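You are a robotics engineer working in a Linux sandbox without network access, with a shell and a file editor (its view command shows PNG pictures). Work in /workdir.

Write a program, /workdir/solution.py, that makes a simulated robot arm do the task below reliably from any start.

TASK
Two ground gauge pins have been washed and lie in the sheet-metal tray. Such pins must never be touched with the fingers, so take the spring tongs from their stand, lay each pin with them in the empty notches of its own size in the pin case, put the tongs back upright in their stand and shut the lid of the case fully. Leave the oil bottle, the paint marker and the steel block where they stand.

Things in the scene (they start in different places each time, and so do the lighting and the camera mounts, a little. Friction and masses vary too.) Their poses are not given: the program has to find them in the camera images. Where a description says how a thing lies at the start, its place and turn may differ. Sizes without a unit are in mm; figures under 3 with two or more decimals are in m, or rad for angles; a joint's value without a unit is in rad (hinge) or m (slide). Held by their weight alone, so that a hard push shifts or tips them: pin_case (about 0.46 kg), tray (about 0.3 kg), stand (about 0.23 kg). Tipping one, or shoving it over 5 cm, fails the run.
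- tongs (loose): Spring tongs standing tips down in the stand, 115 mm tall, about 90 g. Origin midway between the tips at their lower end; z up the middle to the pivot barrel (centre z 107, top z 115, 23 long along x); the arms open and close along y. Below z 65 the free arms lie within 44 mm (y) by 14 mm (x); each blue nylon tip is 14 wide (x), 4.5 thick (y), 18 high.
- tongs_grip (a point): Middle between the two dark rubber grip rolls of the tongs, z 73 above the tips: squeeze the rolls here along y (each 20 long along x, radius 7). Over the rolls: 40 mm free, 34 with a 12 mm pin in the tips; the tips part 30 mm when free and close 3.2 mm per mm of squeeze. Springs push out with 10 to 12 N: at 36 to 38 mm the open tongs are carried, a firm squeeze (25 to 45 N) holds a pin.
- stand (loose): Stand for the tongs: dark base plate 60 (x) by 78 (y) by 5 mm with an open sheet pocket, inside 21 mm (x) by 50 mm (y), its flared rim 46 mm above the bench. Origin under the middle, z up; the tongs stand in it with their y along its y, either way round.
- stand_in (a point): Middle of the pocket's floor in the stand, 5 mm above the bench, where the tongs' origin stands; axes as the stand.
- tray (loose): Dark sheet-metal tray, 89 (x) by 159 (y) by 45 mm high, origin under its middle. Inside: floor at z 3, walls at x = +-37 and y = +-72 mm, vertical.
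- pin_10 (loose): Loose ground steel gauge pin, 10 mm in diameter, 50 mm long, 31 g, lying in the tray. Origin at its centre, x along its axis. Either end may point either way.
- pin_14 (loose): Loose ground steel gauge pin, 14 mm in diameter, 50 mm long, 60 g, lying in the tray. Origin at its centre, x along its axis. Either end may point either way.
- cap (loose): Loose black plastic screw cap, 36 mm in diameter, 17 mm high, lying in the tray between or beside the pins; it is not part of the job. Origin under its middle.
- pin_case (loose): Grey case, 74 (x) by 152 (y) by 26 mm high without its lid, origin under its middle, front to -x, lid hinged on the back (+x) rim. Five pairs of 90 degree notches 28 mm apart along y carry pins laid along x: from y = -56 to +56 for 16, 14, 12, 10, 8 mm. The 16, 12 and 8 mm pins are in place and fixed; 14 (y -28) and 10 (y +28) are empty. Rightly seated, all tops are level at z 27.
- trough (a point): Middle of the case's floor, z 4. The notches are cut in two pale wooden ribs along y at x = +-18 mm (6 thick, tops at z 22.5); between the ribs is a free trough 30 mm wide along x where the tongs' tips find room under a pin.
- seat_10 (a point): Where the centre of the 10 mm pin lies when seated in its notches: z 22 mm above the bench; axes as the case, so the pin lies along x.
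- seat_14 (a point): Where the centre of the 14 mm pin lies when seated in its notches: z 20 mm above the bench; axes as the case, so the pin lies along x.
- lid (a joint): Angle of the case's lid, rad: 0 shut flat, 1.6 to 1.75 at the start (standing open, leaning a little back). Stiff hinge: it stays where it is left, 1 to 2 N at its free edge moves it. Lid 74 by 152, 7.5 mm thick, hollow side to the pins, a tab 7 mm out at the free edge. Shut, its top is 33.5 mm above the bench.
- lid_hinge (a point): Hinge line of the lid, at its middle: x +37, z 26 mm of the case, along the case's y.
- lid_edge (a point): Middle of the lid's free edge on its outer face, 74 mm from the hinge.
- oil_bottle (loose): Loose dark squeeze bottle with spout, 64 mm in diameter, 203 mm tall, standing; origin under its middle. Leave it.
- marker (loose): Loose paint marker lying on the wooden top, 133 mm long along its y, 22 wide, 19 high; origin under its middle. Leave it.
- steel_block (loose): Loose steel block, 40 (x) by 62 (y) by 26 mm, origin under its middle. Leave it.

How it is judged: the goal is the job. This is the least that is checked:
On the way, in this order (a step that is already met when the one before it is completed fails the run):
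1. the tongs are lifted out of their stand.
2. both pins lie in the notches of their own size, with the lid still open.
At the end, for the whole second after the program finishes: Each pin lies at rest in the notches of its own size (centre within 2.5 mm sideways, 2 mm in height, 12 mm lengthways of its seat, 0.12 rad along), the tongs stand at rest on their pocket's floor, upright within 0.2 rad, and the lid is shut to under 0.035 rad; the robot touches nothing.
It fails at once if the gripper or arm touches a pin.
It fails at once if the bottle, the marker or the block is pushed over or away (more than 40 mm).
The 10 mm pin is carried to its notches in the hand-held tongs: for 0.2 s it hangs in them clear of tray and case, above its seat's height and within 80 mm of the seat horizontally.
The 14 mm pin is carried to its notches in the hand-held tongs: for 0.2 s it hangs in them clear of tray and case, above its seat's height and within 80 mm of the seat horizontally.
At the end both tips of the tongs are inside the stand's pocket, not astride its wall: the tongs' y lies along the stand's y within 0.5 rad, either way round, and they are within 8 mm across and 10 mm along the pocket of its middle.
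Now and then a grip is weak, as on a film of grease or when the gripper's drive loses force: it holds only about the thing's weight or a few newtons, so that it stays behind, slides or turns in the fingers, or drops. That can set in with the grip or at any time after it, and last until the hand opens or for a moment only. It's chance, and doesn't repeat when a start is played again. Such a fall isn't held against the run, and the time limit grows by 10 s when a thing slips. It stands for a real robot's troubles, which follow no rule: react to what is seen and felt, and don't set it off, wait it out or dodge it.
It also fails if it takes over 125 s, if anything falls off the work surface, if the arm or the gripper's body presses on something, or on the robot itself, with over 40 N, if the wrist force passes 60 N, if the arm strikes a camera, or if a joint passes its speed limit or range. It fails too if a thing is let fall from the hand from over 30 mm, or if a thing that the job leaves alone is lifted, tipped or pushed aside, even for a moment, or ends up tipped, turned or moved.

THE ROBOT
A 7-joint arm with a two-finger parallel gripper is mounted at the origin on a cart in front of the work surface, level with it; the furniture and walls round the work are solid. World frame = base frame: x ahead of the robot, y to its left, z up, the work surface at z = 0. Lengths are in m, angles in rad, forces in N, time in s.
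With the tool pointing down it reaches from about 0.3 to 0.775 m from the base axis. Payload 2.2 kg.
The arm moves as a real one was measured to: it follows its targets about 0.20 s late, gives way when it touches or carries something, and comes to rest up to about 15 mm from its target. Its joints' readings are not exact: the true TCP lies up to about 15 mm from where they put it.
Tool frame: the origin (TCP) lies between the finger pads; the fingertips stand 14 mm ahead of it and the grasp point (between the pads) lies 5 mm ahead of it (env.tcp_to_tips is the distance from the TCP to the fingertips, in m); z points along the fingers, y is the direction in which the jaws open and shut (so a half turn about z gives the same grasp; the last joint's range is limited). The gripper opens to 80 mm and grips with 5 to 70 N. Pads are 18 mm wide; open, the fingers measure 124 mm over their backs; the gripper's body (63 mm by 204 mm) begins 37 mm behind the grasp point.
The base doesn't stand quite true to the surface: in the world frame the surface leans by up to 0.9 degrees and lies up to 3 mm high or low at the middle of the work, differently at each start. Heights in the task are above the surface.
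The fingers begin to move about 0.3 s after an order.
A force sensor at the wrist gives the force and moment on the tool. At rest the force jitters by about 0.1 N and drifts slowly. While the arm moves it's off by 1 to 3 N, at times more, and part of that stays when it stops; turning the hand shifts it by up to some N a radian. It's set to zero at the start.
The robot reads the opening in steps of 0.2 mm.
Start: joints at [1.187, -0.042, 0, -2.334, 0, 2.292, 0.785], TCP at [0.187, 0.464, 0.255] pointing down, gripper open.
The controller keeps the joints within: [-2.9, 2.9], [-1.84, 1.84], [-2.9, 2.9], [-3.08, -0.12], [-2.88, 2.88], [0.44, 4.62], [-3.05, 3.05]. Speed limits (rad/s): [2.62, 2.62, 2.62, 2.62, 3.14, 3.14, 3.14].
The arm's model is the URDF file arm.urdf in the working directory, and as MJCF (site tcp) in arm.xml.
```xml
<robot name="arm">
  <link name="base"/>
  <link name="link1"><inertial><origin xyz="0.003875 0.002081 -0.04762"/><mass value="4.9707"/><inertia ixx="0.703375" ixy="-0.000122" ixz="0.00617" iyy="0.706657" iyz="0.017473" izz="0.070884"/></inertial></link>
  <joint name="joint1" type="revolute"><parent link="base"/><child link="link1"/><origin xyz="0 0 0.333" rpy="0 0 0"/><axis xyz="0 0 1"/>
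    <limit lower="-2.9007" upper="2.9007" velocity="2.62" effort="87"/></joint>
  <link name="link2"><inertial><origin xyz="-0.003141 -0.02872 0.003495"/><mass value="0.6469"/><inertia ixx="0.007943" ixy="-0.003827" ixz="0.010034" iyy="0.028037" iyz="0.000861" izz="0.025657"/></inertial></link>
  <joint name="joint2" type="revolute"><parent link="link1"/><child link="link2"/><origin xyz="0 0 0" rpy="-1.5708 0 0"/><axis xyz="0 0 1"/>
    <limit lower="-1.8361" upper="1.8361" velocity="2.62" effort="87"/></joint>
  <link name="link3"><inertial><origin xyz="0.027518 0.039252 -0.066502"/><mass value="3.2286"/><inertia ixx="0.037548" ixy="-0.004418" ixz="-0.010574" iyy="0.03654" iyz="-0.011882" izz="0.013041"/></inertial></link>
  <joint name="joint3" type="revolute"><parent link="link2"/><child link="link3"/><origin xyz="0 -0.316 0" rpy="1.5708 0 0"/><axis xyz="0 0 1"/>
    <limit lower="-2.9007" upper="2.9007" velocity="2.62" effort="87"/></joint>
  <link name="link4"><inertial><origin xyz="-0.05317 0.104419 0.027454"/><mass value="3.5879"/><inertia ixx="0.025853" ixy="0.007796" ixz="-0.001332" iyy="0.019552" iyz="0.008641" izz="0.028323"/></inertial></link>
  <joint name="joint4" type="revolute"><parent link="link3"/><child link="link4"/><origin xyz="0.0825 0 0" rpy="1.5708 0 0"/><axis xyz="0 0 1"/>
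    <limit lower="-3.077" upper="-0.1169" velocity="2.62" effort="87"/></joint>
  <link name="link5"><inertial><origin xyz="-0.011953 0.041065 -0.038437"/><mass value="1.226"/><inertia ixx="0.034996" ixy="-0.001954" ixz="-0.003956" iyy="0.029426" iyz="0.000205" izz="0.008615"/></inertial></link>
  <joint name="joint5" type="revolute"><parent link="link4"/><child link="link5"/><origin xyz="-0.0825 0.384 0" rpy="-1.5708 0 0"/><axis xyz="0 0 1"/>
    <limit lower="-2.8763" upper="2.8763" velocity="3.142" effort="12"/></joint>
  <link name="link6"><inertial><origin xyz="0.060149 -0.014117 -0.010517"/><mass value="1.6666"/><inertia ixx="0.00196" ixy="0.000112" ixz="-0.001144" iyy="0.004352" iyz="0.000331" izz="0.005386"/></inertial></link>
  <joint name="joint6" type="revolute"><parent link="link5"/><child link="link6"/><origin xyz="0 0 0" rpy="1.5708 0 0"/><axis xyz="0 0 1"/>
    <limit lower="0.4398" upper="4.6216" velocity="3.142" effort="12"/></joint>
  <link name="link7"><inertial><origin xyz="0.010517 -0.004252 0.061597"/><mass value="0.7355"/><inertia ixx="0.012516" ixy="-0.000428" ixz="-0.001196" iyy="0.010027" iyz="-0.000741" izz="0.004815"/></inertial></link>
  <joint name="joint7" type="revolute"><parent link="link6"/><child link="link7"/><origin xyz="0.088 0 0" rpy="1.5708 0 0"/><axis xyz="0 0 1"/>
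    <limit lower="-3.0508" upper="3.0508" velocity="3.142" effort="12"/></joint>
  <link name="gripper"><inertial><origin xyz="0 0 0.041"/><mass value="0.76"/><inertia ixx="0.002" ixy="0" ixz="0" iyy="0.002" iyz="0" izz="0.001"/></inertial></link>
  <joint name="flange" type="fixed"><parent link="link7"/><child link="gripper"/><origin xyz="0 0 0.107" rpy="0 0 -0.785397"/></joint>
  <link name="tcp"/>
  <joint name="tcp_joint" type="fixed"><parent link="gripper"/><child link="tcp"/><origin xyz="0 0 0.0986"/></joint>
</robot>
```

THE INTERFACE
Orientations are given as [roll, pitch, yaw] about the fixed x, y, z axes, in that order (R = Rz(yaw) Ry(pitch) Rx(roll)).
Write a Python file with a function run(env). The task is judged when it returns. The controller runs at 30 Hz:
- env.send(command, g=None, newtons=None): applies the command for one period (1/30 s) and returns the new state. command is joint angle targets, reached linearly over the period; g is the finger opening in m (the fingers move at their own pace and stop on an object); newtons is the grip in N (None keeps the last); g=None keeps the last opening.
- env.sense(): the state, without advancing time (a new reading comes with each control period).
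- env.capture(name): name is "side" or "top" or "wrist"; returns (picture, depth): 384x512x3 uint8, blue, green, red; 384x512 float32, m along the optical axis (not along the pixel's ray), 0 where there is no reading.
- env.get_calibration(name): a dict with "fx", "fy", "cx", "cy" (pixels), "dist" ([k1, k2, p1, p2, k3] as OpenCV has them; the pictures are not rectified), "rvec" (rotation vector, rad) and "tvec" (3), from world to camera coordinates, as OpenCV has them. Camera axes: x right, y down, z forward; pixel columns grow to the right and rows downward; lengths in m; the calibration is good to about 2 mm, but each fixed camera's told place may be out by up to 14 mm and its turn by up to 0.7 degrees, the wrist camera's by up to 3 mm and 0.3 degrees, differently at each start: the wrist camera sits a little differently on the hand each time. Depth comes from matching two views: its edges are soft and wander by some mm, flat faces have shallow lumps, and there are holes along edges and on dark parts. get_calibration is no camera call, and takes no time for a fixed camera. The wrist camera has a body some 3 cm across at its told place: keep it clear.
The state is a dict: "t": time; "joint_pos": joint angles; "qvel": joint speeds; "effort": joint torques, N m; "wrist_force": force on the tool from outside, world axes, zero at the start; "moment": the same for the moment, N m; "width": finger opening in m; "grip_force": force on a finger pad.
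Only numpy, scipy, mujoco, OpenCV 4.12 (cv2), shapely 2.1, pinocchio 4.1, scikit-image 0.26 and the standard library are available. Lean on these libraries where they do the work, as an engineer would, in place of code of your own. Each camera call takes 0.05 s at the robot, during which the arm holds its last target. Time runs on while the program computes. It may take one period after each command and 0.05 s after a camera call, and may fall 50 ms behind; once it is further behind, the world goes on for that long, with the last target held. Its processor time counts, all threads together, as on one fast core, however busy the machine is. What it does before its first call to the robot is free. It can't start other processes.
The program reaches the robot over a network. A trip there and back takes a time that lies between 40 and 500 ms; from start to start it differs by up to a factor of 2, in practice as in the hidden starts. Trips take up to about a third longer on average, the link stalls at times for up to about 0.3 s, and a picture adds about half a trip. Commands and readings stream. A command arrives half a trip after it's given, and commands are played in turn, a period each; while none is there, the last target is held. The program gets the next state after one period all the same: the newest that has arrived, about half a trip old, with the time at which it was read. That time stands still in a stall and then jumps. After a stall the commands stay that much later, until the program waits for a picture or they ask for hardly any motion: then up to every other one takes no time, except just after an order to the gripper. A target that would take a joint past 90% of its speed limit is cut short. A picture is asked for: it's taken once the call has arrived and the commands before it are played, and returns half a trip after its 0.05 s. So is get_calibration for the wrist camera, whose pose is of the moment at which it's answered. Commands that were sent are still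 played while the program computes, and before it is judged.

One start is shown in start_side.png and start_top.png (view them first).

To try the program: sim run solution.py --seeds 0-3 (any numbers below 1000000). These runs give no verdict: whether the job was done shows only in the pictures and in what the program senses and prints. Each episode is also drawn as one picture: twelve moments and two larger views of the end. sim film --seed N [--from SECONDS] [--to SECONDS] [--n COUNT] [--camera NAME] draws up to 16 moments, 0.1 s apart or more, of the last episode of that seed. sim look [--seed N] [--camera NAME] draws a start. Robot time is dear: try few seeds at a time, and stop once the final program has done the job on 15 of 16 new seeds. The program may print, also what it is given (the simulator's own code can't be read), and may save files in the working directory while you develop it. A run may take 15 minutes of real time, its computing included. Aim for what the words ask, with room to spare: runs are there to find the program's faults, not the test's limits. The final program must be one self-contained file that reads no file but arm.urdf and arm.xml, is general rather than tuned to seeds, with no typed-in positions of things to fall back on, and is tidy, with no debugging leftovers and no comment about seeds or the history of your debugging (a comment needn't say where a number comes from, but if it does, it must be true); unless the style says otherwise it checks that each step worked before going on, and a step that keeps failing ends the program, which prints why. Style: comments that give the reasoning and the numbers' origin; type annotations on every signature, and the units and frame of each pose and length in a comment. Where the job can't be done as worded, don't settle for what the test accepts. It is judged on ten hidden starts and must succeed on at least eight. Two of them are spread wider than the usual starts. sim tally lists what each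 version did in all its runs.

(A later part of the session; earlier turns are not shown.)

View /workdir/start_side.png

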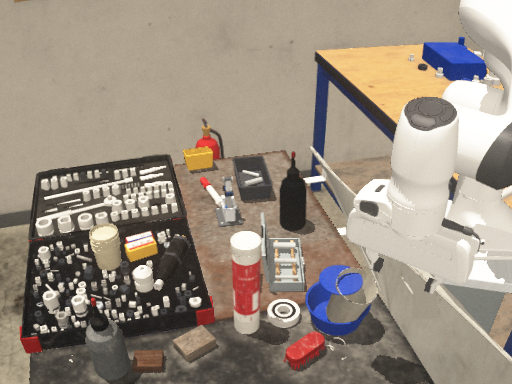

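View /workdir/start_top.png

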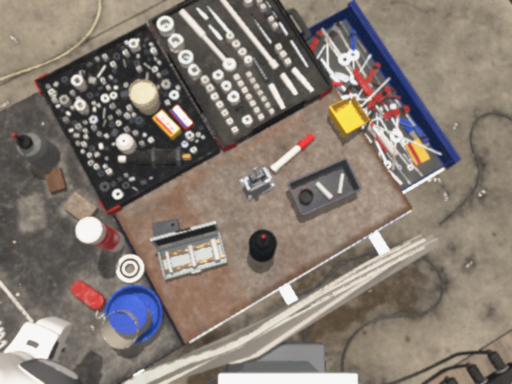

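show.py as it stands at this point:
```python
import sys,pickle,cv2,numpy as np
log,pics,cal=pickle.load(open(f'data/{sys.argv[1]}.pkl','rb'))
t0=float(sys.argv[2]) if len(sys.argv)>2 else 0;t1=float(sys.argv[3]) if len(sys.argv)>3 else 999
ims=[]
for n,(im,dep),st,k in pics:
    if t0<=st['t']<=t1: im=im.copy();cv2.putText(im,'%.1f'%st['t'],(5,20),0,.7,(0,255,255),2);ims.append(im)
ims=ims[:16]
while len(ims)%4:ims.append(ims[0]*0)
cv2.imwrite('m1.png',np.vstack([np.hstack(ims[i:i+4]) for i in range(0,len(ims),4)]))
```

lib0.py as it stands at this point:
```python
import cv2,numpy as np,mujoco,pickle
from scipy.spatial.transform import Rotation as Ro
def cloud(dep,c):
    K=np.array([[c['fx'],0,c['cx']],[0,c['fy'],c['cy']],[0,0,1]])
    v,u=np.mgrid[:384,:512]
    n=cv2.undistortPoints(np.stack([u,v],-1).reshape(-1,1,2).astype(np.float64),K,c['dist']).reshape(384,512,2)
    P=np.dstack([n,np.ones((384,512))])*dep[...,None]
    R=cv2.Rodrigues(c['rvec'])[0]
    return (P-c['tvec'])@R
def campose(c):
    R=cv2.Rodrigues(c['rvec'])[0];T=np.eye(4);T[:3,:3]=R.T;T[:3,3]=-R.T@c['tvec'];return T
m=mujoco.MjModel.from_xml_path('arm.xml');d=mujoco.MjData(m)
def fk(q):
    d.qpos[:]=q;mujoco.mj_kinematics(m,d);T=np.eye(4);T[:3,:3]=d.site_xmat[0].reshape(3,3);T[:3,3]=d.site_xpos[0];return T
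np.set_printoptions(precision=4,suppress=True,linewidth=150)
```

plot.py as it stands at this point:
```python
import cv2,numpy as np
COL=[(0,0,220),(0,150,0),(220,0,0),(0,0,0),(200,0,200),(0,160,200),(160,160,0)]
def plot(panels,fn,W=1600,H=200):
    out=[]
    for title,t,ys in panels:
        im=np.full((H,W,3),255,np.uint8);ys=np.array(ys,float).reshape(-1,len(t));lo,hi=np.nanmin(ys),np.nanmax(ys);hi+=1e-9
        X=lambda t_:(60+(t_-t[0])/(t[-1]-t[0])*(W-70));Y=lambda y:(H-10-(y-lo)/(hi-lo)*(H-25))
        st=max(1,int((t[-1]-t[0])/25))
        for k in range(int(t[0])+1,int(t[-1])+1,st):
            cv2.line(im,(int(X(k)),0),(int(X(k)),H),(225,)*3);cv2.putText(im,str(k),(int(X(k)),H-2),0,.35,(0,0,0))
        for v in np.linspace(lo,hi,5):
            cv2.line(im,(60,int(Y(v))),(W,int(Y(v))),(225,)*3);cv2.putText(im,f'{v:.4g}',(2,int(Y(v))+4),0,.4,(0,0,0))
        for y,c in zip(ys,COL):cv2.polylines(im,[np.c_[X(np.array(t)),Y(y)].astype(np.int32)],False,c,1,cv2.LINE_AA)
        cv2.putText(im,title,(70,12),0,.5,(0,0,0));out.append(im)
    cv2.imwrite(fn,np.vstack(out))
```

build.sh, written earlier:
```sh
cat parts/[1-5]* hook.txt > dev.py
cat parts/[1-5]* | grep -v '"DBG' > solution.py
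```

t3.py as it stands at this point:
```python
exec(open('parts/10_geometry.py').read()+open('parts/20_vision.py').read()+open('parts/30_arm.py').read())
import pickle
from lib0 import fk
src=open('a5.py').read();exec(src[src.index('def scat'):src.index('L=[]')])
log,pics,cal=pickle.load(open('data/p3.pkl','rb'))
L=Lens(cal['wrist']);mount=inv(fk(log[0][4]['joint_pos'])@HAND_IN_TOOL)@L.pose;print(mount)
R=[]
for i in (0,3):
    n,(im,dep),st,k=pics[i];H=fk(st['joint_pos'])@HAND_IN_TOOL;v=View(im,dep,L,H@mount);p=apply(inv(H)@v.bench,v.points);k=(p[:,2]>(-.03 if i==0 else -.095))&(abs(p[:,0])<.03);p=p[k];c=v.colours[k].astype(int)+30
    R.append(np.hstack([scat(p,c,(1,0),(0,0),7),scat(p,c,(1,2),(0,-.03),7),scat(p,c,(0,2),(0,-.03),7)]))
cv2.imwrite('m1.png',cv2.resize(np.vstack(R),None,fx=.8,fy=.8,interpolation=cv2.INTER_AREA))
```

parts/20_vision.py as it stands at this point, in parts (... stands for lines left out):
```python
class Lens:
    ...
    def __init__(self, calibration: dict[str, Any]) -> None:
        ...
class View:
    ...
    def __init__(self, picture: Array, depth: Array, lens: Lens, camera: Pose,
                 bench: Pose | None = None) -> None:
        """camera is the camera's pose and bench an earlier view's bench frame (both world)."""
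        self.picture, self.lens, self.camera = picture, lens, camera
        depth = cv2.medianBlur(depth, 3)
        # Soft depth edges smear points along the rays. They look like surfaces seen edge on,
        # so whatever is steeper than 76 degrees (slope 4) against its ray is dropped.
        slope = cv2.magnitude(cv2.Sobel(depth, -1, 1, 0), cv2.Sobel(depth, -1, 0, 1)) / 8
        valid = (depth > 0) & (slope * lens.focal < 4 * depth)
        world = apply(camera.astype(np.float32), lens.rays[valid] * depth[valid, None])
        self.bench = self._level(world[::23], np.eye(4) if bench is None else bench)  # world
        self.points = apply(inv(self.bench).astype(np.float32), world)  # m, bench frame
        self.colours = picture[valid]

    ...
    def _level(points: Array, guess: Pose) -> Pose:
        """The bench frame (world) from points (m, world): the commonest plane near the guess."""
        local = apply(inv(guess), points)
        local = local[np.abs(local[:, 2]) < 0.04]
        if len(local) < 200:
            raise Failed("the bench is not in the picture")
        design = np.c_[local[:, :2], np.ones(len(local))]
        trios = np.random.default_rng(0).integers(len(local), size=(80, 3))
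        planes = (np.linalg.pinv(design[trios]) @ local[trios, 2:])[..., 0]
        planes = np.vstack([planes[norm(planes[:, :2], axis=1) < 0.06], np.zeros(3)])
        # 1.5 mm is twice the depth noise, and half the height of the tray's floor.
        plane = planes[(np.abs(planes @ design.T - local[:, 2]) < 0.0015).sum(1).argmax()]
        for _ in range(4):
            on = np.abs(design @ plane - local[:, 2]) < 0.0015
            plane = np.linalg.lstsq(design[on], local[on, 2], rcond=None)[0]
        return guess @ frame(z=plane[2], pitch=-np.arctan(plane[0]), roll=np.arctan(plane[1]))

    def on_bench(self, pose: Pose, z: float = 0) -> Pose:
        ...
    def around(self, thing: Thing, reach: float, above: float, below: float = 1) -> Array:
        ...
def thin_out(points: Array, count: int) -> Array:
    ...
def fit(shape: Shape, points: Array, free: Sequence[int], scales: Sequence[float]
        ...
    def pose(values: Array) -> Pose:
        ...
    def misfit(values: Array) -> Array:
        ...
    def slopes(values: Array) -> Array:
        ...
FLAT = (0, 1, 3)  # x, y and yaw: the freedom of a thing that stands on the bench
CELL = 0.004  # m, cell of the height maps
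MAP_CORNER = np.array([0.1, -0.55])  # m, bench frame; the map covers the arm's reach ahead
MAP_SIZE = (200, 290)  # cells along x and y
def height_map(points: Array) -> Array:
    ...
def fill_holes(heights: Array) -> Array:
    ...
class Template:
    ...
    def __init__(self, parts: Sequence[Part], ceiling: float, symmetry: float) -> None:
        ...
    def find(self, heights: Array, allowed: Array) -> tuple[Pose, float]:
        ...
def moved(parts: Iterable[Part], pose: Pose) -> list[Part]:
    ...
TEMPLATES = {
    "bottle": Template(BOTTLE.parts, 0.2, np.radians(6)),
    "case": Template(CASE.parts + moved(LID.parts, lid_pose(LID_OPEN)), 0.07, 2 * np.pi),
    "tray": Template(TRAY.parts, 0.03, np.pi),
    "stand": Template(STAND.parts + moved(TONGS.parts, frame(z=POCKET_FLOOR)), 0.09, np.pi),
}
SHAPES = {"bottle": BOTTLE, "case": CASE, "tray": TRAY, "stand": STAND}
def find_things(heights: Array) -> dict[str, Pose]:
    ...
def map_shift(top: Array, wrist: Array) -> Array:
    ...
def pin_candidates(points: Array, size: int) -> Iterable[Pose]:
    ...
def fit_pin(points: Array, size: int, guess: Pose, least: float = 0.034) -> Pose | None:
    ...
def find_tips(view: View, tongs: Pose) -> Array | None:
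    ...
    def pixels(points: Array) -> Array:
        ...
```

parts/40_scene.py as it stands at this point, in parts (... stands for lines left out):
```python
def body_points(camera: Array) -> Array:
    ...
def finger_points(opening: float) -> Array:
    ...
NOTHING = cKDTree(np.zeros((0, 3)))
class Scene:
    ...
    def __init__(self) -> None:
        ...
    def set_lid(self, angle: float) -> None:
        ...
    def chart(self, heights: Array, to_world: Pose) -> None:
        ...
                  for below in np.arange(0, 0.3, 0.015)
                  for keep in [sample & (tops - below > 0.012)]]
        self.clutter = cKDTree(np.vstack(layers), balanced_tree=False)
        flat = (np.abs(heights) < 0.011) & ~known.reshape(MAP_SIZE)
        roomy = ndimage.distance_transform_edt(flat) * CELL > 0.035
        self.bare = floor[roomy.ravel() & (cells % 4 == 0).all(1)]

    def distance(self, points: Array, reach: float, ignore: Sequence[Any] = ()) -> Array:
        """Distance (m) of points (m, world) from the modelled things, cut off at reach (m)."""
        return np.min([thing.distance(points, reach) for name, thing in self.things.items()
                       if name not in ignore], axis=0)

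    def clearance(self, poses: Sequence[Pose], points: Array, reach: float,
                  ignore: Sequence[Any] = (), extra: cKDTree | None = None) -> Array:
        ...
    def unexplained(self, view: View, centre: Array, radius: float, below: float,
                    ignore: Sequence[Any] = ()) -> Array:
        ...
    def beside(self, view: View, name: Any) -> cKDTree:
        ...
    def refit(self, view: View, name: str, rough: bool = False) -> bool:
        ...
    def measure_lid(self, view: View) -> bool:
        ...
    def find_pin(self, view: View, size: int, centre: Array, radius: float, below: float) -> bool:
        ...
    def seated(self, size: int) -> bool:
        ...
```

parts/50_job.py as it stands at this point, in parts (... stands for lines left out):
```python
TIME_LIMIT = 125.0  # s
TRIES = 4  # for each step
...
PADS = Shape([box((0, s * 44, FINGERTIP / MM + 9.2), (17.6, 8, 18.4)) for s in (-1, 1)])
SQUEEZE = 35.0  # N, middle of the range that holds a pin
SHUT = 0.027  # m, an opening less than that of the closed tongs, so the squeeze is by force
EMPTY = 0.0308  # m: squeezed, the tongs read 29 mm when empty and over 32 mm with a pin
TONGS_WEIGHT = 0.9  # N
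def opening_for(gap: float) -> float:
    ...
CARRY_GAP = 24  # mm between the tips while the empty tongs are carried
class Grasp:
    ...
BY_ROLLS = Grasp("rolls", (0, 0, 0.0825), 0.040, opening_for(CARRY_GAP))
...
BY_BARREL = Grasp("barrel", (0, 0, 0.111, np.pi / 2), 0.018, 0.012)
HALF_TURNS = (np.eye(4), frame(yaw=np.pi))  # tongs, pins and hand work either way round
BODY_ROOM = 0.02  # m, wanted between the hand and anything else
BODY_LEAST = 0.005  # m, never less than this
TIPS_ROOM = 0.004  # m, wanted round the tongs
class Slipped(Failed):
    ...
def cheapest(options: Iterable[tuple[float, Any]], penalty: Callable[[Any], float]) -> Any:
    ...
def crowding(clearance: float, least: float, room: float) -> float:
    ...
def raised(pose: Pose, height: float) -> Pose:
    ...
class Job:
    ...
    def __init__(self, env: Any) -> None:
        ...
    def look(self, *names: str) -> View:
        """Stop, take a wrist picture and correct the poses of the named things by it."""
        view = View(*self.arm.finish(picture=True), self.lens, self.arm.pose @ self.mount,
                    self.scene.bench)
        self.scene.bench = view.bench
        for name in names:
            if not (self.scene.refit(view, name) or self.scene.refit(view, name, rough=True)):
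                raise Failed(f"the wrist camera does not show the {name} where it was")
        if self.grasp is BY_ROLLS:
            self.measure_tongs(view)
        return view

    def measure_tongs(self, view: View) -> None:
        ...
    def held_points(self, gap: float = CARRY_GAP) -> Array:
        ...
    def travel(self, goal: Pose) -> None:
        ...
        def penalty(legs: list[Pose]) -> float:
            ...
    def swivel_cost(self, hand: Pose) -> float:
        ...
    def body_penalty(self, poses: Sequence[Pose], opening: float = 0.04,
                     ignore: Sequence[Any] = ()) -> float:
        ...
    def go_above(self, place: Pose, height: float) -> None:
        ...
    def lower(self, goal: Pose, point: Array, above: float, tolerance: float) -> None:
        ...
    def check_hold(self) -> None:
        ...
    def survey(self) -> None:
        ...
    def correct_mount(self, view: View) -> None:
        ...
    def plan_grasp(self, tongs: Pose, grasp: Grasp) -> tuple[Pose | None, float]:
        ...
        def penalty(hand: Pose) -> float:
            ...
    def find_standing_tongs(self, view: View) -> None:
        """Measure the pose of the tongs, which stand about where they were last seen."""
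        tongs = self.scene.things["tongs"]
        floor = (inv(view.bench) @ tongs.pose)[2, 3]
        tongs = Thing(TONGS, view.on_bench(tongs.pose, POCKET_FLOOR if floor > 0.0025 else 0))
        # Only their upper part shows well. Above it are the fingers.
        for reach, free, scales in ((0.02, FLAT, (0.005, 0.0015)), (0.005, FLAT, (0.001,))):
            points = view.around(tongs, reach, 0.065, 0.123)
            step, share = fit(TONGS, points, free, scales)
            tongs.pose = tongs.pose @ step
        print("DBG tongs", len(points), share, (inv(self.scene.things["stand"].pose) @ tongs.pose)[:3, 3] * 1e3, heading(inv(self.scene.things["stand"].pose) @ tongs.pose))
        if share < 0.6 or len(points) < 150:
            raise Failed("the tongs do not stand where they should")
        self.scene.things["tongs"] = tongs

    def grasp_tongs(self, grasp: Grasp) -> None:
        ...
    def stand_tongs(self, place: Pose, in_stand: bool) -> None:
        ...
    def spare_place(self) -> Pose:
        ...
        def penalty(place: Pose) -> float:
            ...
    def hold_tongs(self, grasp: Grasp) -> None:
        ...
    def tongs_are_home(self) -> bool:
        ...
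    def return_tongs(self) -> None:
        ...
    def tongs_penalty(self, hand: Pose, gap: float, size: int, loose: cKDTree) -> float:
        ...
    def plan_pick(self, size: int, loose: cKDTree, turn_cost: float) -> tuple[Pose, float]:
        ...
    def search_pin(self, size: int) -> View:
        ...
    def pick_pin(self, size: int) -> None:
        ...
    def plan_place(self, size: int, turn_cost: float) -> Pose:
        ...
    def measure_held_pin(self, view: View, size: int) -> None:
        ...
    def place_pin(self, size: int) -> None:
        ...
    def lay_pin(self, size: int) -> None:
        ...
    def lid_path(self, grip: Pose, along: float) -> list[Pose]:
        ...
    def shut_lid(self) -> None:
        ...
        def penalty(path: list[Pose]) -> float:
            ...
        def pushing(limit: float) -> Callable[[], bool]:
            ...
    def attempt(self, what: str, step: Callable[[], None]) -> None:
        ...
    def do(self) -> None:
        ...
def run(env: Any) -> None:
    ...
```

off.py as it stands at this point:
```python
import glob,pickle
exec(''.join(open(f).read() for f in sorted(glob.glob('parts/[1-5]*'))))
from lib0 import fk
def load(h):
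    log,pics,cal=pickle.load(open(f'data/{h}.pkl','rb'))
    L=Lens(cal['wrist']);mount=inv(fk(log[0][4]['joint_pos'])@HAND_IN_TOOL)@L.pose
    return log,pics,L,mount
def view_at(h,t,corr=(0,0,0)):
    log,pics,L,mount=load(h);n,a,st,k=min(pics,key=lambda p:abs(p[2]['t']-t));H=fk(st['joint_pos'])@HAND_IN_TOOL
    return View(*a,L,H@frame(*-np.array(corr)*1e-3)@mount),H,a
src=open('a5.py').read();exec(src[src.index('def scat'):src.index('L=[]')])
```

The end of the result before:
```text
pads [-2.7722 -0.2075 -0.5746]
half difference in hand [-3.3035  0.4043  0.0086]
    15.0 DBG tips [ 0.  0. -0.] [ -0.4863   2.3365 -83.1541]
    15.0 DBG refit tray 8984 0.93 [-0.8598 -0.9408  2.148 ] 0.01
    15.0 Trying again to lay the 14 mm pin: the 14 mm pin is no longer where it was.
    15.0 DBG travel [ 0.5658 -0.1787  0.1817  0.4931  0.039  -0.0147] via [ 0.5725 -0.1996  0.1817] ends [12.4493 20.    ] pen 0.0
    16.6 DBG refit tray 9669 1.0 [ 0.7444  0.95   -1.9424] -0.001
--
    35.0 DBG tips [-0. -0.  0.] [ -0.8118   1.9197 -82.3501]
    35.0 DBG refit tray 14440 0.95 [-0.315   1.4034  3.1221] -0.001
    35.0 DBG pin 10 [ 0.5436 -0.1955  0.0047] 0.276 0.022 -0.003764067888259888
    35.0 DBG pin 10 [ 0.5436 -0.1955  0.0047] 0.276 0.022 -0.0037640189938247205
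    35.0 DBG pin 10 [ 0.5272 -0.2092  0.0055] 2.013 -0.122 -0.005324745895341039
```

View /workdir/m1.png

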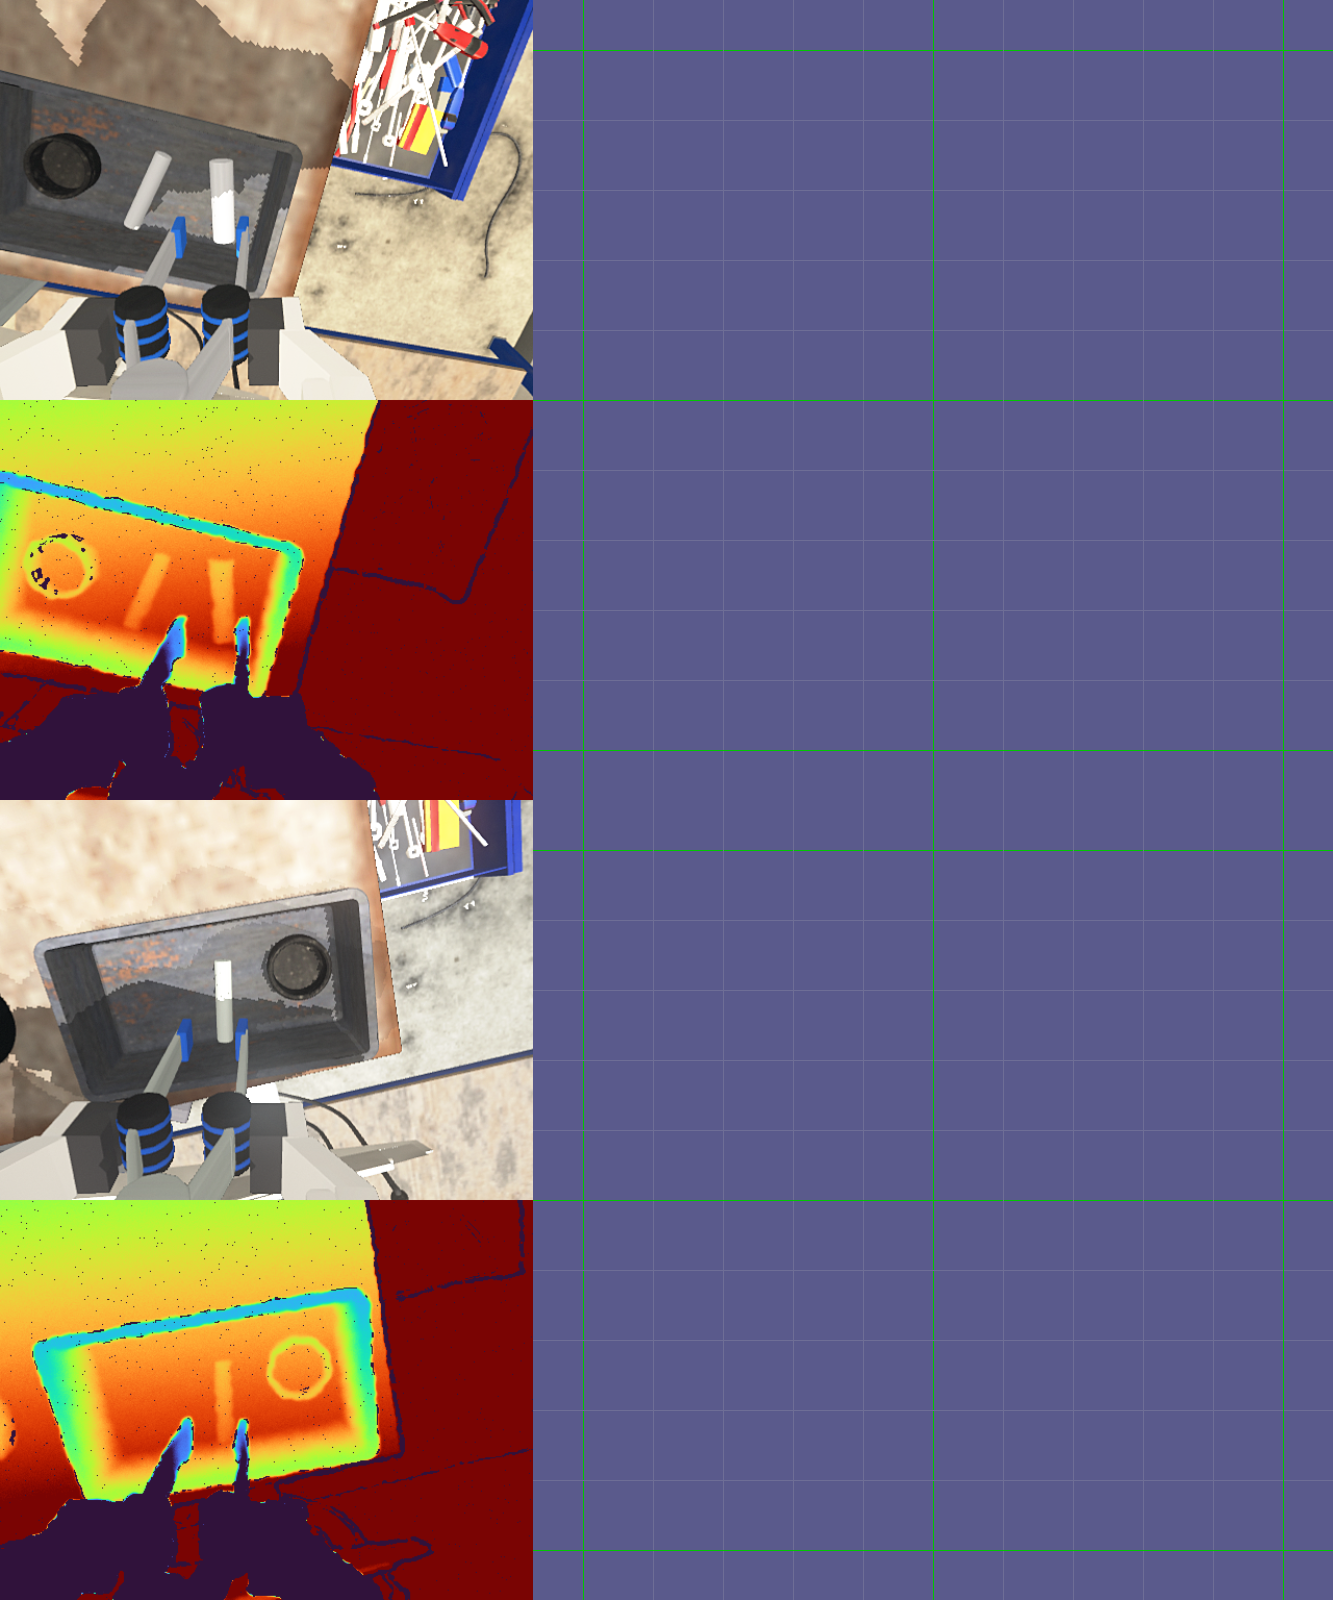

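```bash
cd /workdir; python - <<'E'
s=open('parts/20_vision.py').read()
s=s.replace('''                 bench: Pose | None = None) -> None:
        """camera is the camera's pose and bench an earlier view's bench frame (both world)."""''','''                 bench: Pose = np.eye(4), floor: Callable[[Array], Array] | None = None) -> None:
        """camera is the camera's pose and bench an earlier view's bench frame (both world).

        floor gives the height (m) of any known raised floor at points (m, world).
        """''')
s=s.replace('''        self.bench = self._level(world[::23], np.eye(4) if bench is None else bench)  # world
''','''        sample = world[::23].astype(float)
        if floor:
            sample[:, 2] -= floor(sample)
        self.bench = self._level(sample, bench)  # world
''').replace("# 1.5 mm is twice the depth noise, and half the height of the tray's floor.","# 1.5 mm is twice the wrist camera's depth noise.")
open('parts/20_vision.py','w').write(s)
s=open('parts/40_scene.py').read()
s=s.replace('''    def distance(self, points''','''    def floor(self, points: Array) -> Array:
        """Height (m) above the bench of the floor of the tray, case or stand at points (m, world)."""
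        heights = np.zeros(len(points))
        for name, height in (("tray", 0.003), ("case", 0.004), ("stand", POCKET_FLOOR)):
            if thing := self.things.get(name):
                local = np.abs(apply(inv(thing.pose), points)[:, :2])
                heights[(local < thing.shape.parts[0][1][:2]).all(1)] = height
        return heights

    def distance(self, points''')
open('parts/40_scene.py','w').write(s)
s=open('parts/50_job.py').read()
s=s.replace("                    self.scene.bench)\n","                    self.scene.bench, self.scene.floor)\n")
s=s.replace('''        floor = (inv(view.bench) @ tongs.pose)[2, 3]
        tongs = Thing(TONGS, view.on_bench(tongs.pose, POCKET_FLOOR if floor > 0.0025 else 0))''','''        tongs = Thing(TONGS, view.on_bench(tongs.pose, self.scene.floor(tongs.pose[None, :3, 3])[0]))''')
open('parts/50_job.py','w').write(s)
E
cat > batch.sh <<'E'
# usage: batch.sh program seeds...
p=$1; shift; mkdir -p logs
for s in "$@"; do sim run $p --seeds $s > logs/$s.txt; cat logs/$s.txt; done > last.txt
E
sh build.sh; sh batch.sh dev.py 10 16 21 4 5 9; grep -E "^seed.*ran|peaks|Trying|Stopped|Trace|Error|seated|DUMP|at pin|lid [0-9]|fail" last.txt
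```

```text
seed 10: ran (64.73 s, 2.38 s of it while the program computed)
  peaks (forces smoothed over 0.04 s; joint_speed as a share of its limit): {'wrist_N': 12.96, 'joint_speed': 0.4}
    18.5 DBG at pin [-0.1688  0.1143  6.1533] [0.1841 0.0326 0.1461]
    28.9 DBG seated 14 [ 2.3595  0.0179 -0.3289] [ 0.0087 -0.    ]
    35.6 DBG at pin [ 0.5032 -0.4166  4.1378] [-0.5897  0.2838  0.1578]
    46.1 DBG seated 10 [ 0.5817 -0.4033 -0.3561] [ 0.0024 -0.    ]
    63.2 DBG lid 11373 0.002255446931200389
    DUMP e217b0ee
seed 16: ran (67.33 s, 2.54 s of it while the program computed)
  peaks (forces smoothed over 0.04 s; joint_speed as a share of its limit): {'wrist_N': 11.75, 'joint_speed': 0.35}
    20.2 DBG at pin [-0.1277 -0.0156  1.6188] [0.1074 0.0862 0.051 ]
    31.5 DBG seated 14 [ 2.4105  0.344  -0.3198] [0.0099 0.    ]
    37.6 DBG at pin [-0.0671 -0.0412  4.0599] [0.0308 0.0653 0.2388]
    48.9 DBG seated 10 [ 2.2623 -0.3977 -0.4435] [0.0318 0.    ]
    65.8 DBG lid 11769 0.0004903128253699041
    DUMP 71006336
seed 21: ran (60.28 s, 2.02 s of it while the program computed)
  peaks (forces smoothed over 0.04 s; joint_speed as a share of its limit): {'wrist_N': 11.36, 'joint_speed': 0.53}
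    17.1 DBG at pin [-0.0061 -0.0345  6.1287] [0.0111 0.0396 0.1703]
    27.3 DBG seated 14 [ 1.1011  0.4081 -0.1348] [-0.007 -0.   ]
    32.9 DBG at pin [ 0.0126 -0.169   4.0253] [-0.0824  0.163   0.2703]
    43.0 DBG seated 10 [ 1.7116 -0.447   0.1898] [-0.0136 -0.    ]
    58.9 DBG lid 11842 0.001719501260455572
    DUMP d5517497
seed 4: ran (104.06 s, 3.61 s of it while the program computed)
  peaks (forces smoothed over 0.04 s; joint_speed as a share of its limit): {'wrist_N': 23.83, 'joint_speed': 0.58}
    28.4 DBG at pin [-0.2698  0.0816  6.3152] [ 0.291  -0.0072 -0.0137]
    37.3 DBG seated 14 [ 2.1024  0.297  -0.2599] [ 0.0126 -0.    ]
    42.7 DBG at pin [0.0996 0.0005 4.3078] [-0.0927 -0.0614 -0.0068]
    52.5 DBG seated 10 [ 2.3026 -0.1731 -0.2999] [-0.0023  0.    ]
    80.9 DBG lid 1003 0.42250622147779665
    80.9 Trying again to shut the lid: the lid is still 0.42 rad open.
    90.4 Trying again to shut the lid: the wrist camera does not show the lid.
    97.4 Trying again to shut the lid: the wrist camera does not show the lid.
    102.6 Stopped: could not shut the lid: the wrist camera does not show the lid.
    DUMP d0e44d77
seed 5: ran (61.02 s, 1.8 s of it while the program computed)
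  peaks (forces smoothed over 0.04 s; joint_speed as a share of its limit): {'wrist_N': 13.2, 'joint_speed': 0.48}
    16.9 DBG at pin [-0.0098 -0.1263  5.0065] [0.0307 0.1052 0.1252]
    26.7 DBG seated 14 [ 0.0523  0.1167 -0.2485] [-0.0021  0.    ]
    32.2 DBG at pin [-0.1105  0.0868  4.1708] [0.1027 0.0122 0.1308]
    42.2 DBG seated 10 [ 2.0591 -0.5446 -0.1816] [-0.0012  0.    ]
    59.6 DBG lid 11518 0.0018958132852513881
    DUMP 829407f5
seed 9: ran (59.68 s, 1.56 s of it while the program computed)
  peaks (forces smoothed over 0.04 s; joint_speed as a share of its limit): {'wrist_N': 10.03, 'joint_speed': 0.47}
    16.7 DBG at pin [ 0.0303 -0.0196  6.0382] [-0.0457  0.0262  0.2608]
    26.3 DBG seated 14 [-0.2291  0.0376 -0.1214] [ 0.0082 -0.    ]
    31.4 DBG at pin [-0.002  -0.0912  2.9179] [-0.0038  0.0672  0.3444]
    41.5 DBG seated 10 [ 0.5193  0.1876 -0.1599] [0.0048 0.    ]
    58.2 DBG lid 11609 0.006662985186365572
    DUMP 78866196
```

```bash
cd /workdir; tail -42 logs/4.txt; grep -E "pressed|lid path" last.txt; python show.py d0e44d77 65 999; sim film --seed 4 --from 73 --to 81 --n 12
```

View /workdir/m1.png

```text
    58.5 DBG stood [-0.2645 -1.2659 -0.0049]
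    60.5 DBG travel [ 0.6475  0.1113  0.1605 -1.326  -0.0162  0.0074] via [0.6476 0.1121 0.1606] ends [20. 20.] pen 0.0
    62.5 DBG refit stand 3895 1.0 [2.0536 1.302  1.6246] 0.024
    62.5 DBG tongs 3308 0.9866666666666667 [ 81.6061 -14.2417   0.    ] -0.5715312226019327
    64.1 DBG arrive [ 0.4846 -0.9895 -0.7337]
    64.8 DBG arrive [ 0.2698  0.0046 -0.2447]
    65.8 DBG grip 0.017352 34.99989688396454
    66.8 DBG travel [ 0.5831  0.0579  0.1843 -0.7923 -0.0182 -0.0093] via [0.6165 0.0831 0.2143] ends [20.     15.9215] pen 0.0
    68.5 DBG refit stand 1163 0.99 [-0.2625 -0.8212 -0.0781] -0.036
    69.5 DBG arrive [-0.1703  0.0769  0.5675]
    71.5 DBG stood [0.0862 0.1371 0.0347]
    73.9 DBG refit stand 1556 0.84 [0.9882 2.1773 0.1754] -0.032
    73.9 DBG tongs 3405 0.9888888888888889 [-1.6645 -2.1142  5.    ] -3.093841840960532
    73.9 Done: put the tongs back.
    73.9 DBG lid path [ 0.5157  0.074   0.1193 -1.3245 -0.0073  0.0078] 0.4600988725434931
    73.9 DBG travel [ 0.5152  0.0743  0.1643 -1.3245 -0.0073  0.0078] via [0.5485 0.0667 0.1649] ends [19.3111 20.    ] pen 0.0
    76.7 DBG arrive [-0.6372 -0.2834 -0.1368]
    79.3 DBG pressed True [2.8716 0.0393 7.0171] [ 3.098  15.6432 30.7443]
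    80.9 DBG lid 1003 0.42250622147779665
    80.9 Trying again to shut the lid: the lid is still 0.42 rad open.
    80.9 DBG lid path [ 0.4185  0.101   0.0948  0.2464 -0.0078 -0.0073] 0.0005919817752477768
    80.9 DBG travel [ 0.4181  0.1012  0.1398  0.2464 -0.0078 -0.0073] via [0.428  0.0763 0.1953] ends [20. 20.] pen 0.0
    84.1 DBG arrive [22.2167 -5.4457 31.335 ]
    86.1 DBG arrive [22.8888 -5.4993 31.073 ]
    88.1 DBG arrive [22.6731 -5.1981 31.0627]
    88.9 DBG pressed True [ -3.5264   4.0503 -14.9168] [ 31.3042 -11.0521  67.6478]
    90.4 Trying again to shut the lid: the wrist camera does not show the lid.
    90.4 DBG lid path [ 0.4185  0.101   0.0948  0.2464 -0.0078 -0.0073] 0.0005919817752477768
    90.4 DBG travel [ 0.4181  0.1012  0.1398  0.2464 -0.0078 -0.0073] via [0.4293 0.0998 0.2018] ends [20. 20.] pen 0.0
    92.9 DBG arrive [-1.4375  2.9008 -0.814 ]
    93.7 DBG arrive [-4.2233  0.1367  0.757 ]
    94.6 DBG arrive [-0.0618 -0.8637 -0.9479]
    95.8 DBG pressed True [ 1.6772 -1.8391  4.7474] [ 7.1953  0.173  11.0523]
    97.4 Trying again to shut the lid: the wrist camera does not show the lid.
    97.4 DBG lid path [ 0.4185  0.101   0.0948  0.2464 -0.0078 -0.0073] 0.0005919817752477768
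    97.4 DBG travel [ 0.4181  0.1012  0.1398  0.2464 -0.0078 -0.0073] via [0.4179 0.1007 0.1447] ends [20. 20.] pen 0.0
    99.5 DBG arrive [-0.01    2.4151 -1.6573]
    101.0 DBG pressed True [ 1.2607 -2.7739 10.2417] [ 7.7982 -2.5764 13.5709]
    102.6 Stopped: could not shut the lid: the wrist camera does not show the lid.
    DUMP d0e44d77
seed 4 drawn, picture: /workdir/pics/film_38_4.png
1 run
    54.9 DBG lid path [ 0.4976  0.1531  0.1186  1.0693 -0.0101 -0.0049] 0.0
    61.6 DBG pressed False [-3.709  -1.3374 10.2315] [ 1.1837 -0.4331 -1.6728]
    57.4 DBG lid path [ 0.5277  0.2578  0.119   0.3999 -0.0148 -0.0138] 0.0
    64.1 DBG pressed False [-4.1377 -1.9915  9.0022] [-0.3657 -0.0211 -2.155 ]
    51.1 DBG lid path [ 0.4773  0.2036  0.118   0.2521 -0.0063 -0.0104] 0.02514705091627791
    57.3 DBG pressed False [-3.5371 -0.9351  8.3979] [-0.7182  0.3599 -1.7328]
    73.9 DBG lid path [ 0.5157  0.074   0.1193 -1.3245 -0.0073  0.0078] 0.4600988725434931
    79.3 DBG pressed True [2.8716 0.0393 7.0171] [ 3.098  15.6432 30.7443]
    80.9 DBG lid path [ 0.4185  0.101   0.0948  0.2464 -0.0078 -0.0073] 0.0005919817752477768
    88.9 DBG pressed True [ -3.5264   4.0503 -14.9168] [ 31.3042 -11.0521  67.6478]
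    90.4 DBG lid path [ 0.4185  0.101   0.0948  0.2464 -0.0078 -0.0073] 0.0005919817752477768
    95.8 DBG pressed True [ 1.6772 -1.8391  4.7474] [ 7.1953  0.173  11.0523]
    97.4 DBG lid path [ 0.4185  0.101   0.0948  0.2464 -0.0078 -0.0073] 0.0005919817752477768
    101.0 DBG pressed True [ 1.2607 -2.7739 10.2417] [ 7.7982 -2.5764 13.5709]
    50.9 DBG lid path [ 0.55    0.2181  0.118   0.3658 -0.0237  0.0019] 0.0
    57.9 DBG pressed False [-3.7701 -1.5223 11.1656] [ 0.049   0.3801 -1.4202]
    49.7 DBG lid path [ 0.5187  0.2521  0.1145  0.6589 -0.0087 -0.0106] 0.0
    56.5 DBG pressed False [-2.8916 -1.5802  7.4684] [ 0.5012 -0.7885 -0.701 ]
picture: /workdir/pics/part_1_4.png
```

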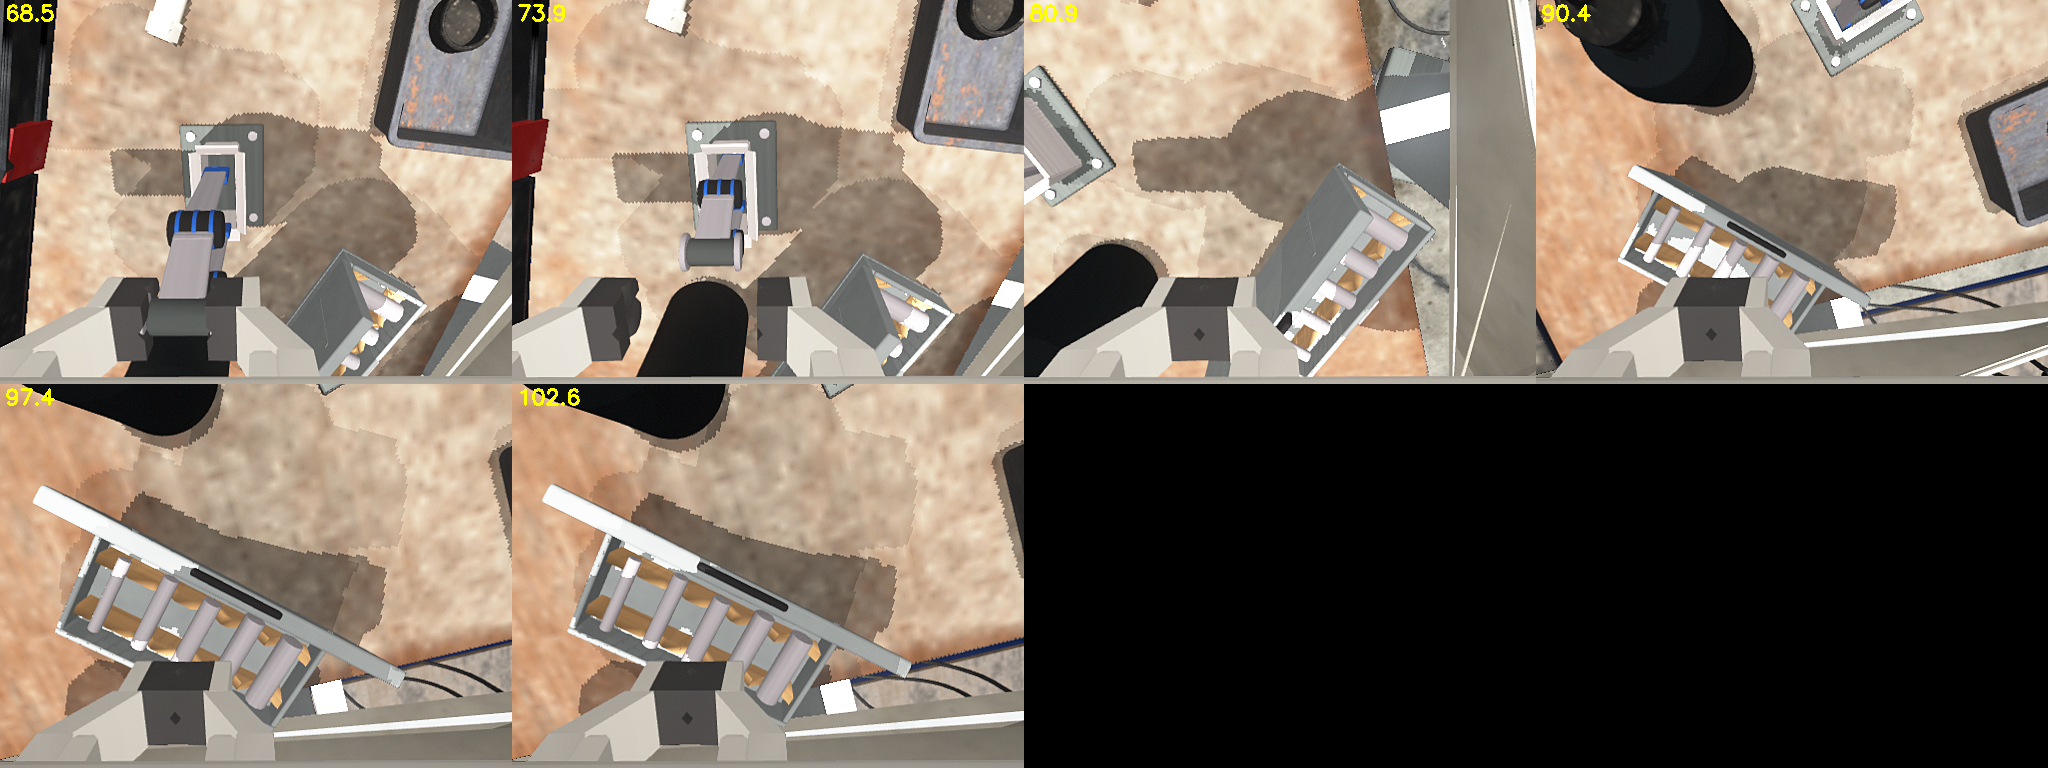

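```bash
cd /workdir; cat > lidf.py <<'E'
from lib0 import *
from plot import plot
import sys,re
P=[]
for s in sys.argv[1:]:
    txt=open(f'logs/{s}.txt').read();h=re.search(r'DUMP (\w+)',txt)[1];t1=float(re.search(r'([\d.]+) DBG pressed',txt)[1])
    log,pics,cal=pickle.load(open(f'data/{h}.pkl','rb'));L=[l for l in log if t1-4.4<l[4]['t']<t1]
    t=np.array([l[4]['t'] for l in L]);F=np.array([l[4]['wrist_force'] for l in L]);X=np.array([fk(l[4]['joint_pos'])[:3,3] for l in L]);F-=F[:8].mean(0)
    u=(X[0]-X[-1])[:2];u/=np.linalg.norm(u)
    P.append((f'seed {s} red Fh, green Fz, blue dx/20mm, black z/20',t,[(F[:,:2]@u).clip(-4,8),F[:,2].clip(-4,8),(X[0]-X)[:,:2]@u*50,X[:,2]*50]))
plot(P,'m2.png',W=1200,H=220)
E
python lidf.py 4 10 16 21 5 9
```

View /workdir/m2.png

View /workdir/pics/part_1_4.png

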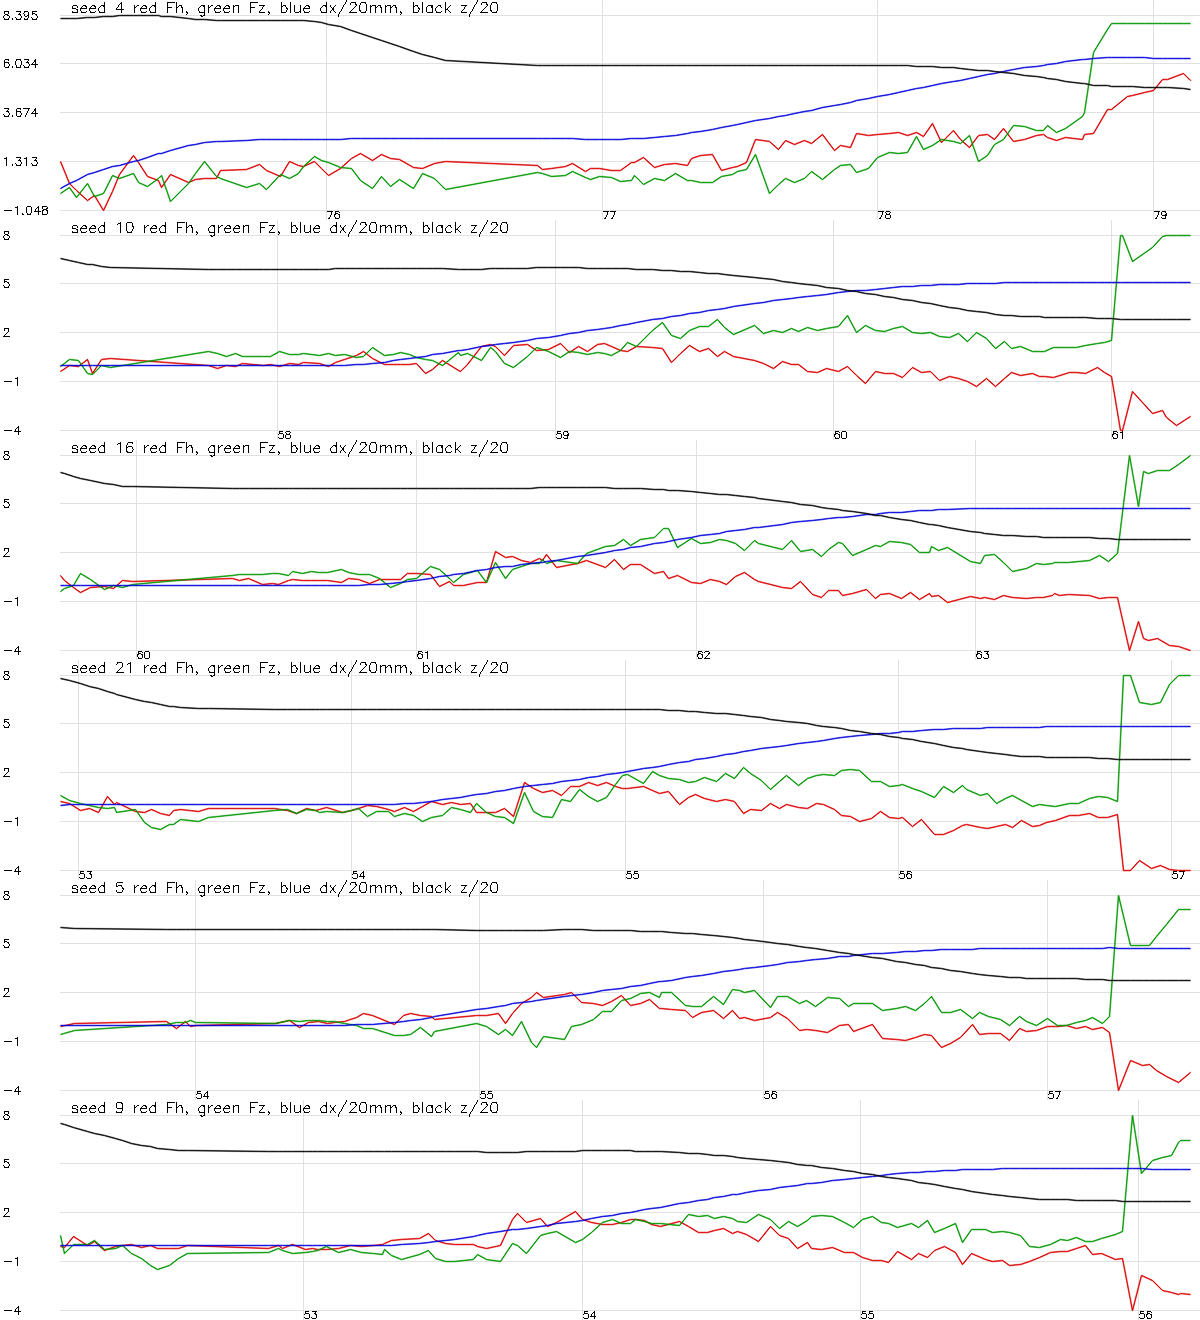

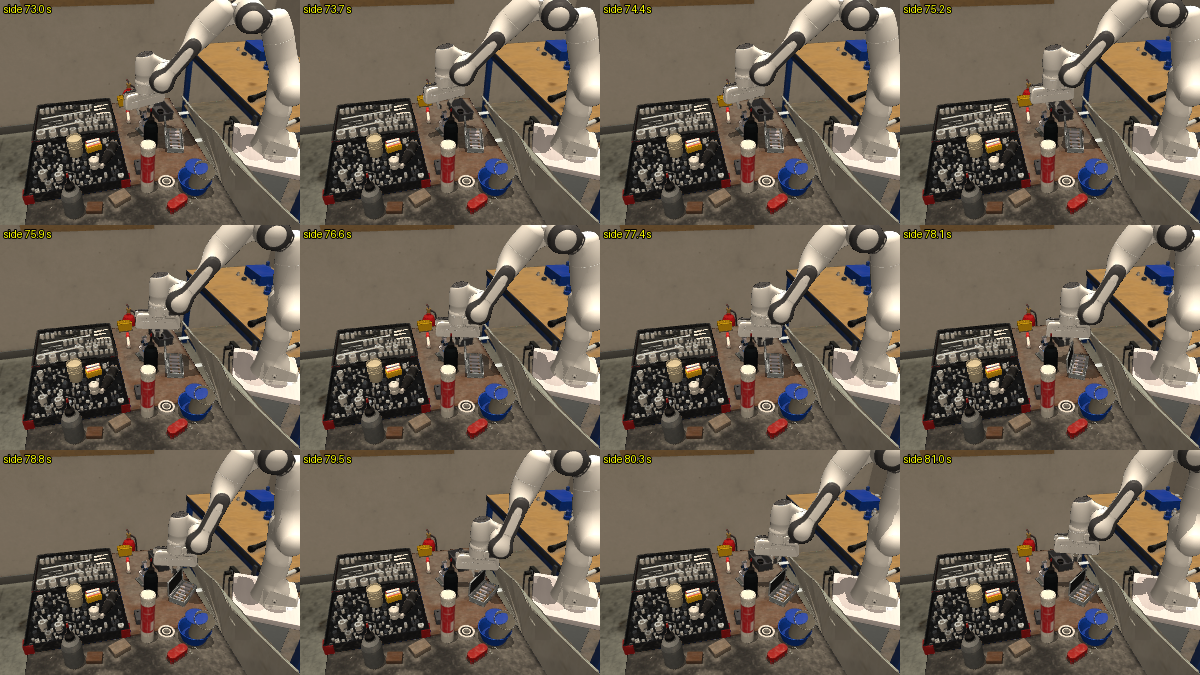

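```bash
cd /workdir; cat > slips.py <<'E'
import glob,pickle,re,numpy as np,sys
for f in sorted(glob.glob('logs/*.txt'),key=lambda f:int(f[5:-4])):
    txt=open(f).read();T=np.array([[float(x) for x in m.split()] for m in re.findall(r'DBG tips \[(.*?)\]',txt)]).reshape(-1,3)
    print(f,np.abs(T).max(0) if len(T) else '', re.findall(r'DBG (?:grip|squeeze) (\S+) (\d+)',txt))
E
python slips.py; sim tally
```

```text
logs/4.txt [0.8027 1.0425 0.0886] [('0.017352', '34'), ('0.037596', '10'), ('0.033499', '34'), ('0.032053', '34'), ('0.017352', '34')]
logs/5.txt [0.4989 1.9376 0.0148] [('0.037596', '10'), ('0.033499', '34'), ('0.032053', '34')]
logs/9.txt [0.6661 0.9426 0.0543] [('0.037596', '10'), ('0.033499', '34'), ('0.032053', '34')]
logs/10.txt [0.5525 2.3357 0.0399] [('0.037596', '10'), ('0.033499', '34'), ('0.032053', '34')]
logs/16.txt [0.5373 1.9641 0.03  ] [('0.037596', '10'), ('0.033499', '34'), ('0.032053', '34')]
logs/21.txt [0.4322 1.8166 0.0666] [('0.037596', '10'), ('0.033499', '34'), ('0.032053', '34')]
version 1, probe0.py: 1 runs, on seeds 0; peak wrist force 0 N, highest fall 0 mm, largest shift of a thing to be left alone 0 mm
version 2, probe1.py: 1 runs, on seeds 0; peak wrist force 1 N, highest fall 0 mm, largest shift of a thing to be left alone 0 mm
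version 3, probe2.py: 24 runs, on seeds 0-23; peak wrist force 0 N, highest fall 0 mm, largest shift of a thing to be left alone 0 mm
version 4, probe3.py: 1 runs, on seeds 0; peak wrist force 2 N, highest fall 0 mm, largest shift of a thing to be left alone 0 mm
version 5, dev.py: 1 runs, on seeds 1; peak wrist force 3 N, highest fall 1 mm, largest shift of a thing to be left alone 0 mm
version 6, dev.py: 2 runs, on seeds 2-3; peak wrist force 11 N, highest fall 2 mm, largest shift of a thing to be left alone 0 mm
version 7, dev.py: 4 runs, on seeds 2,10,16,18; peak wrist force 11 N, highest fall 2 mm, largest shift of a thing to be left alone 0 mm
version 8, dev.py: 6 runs, on seeds 4-5,9-10,16,21; peak wrist force 24 N, highest fall 4 mm, largest shift of a thing to be left alone 0 mm
The program as it stands hasn't run.
```

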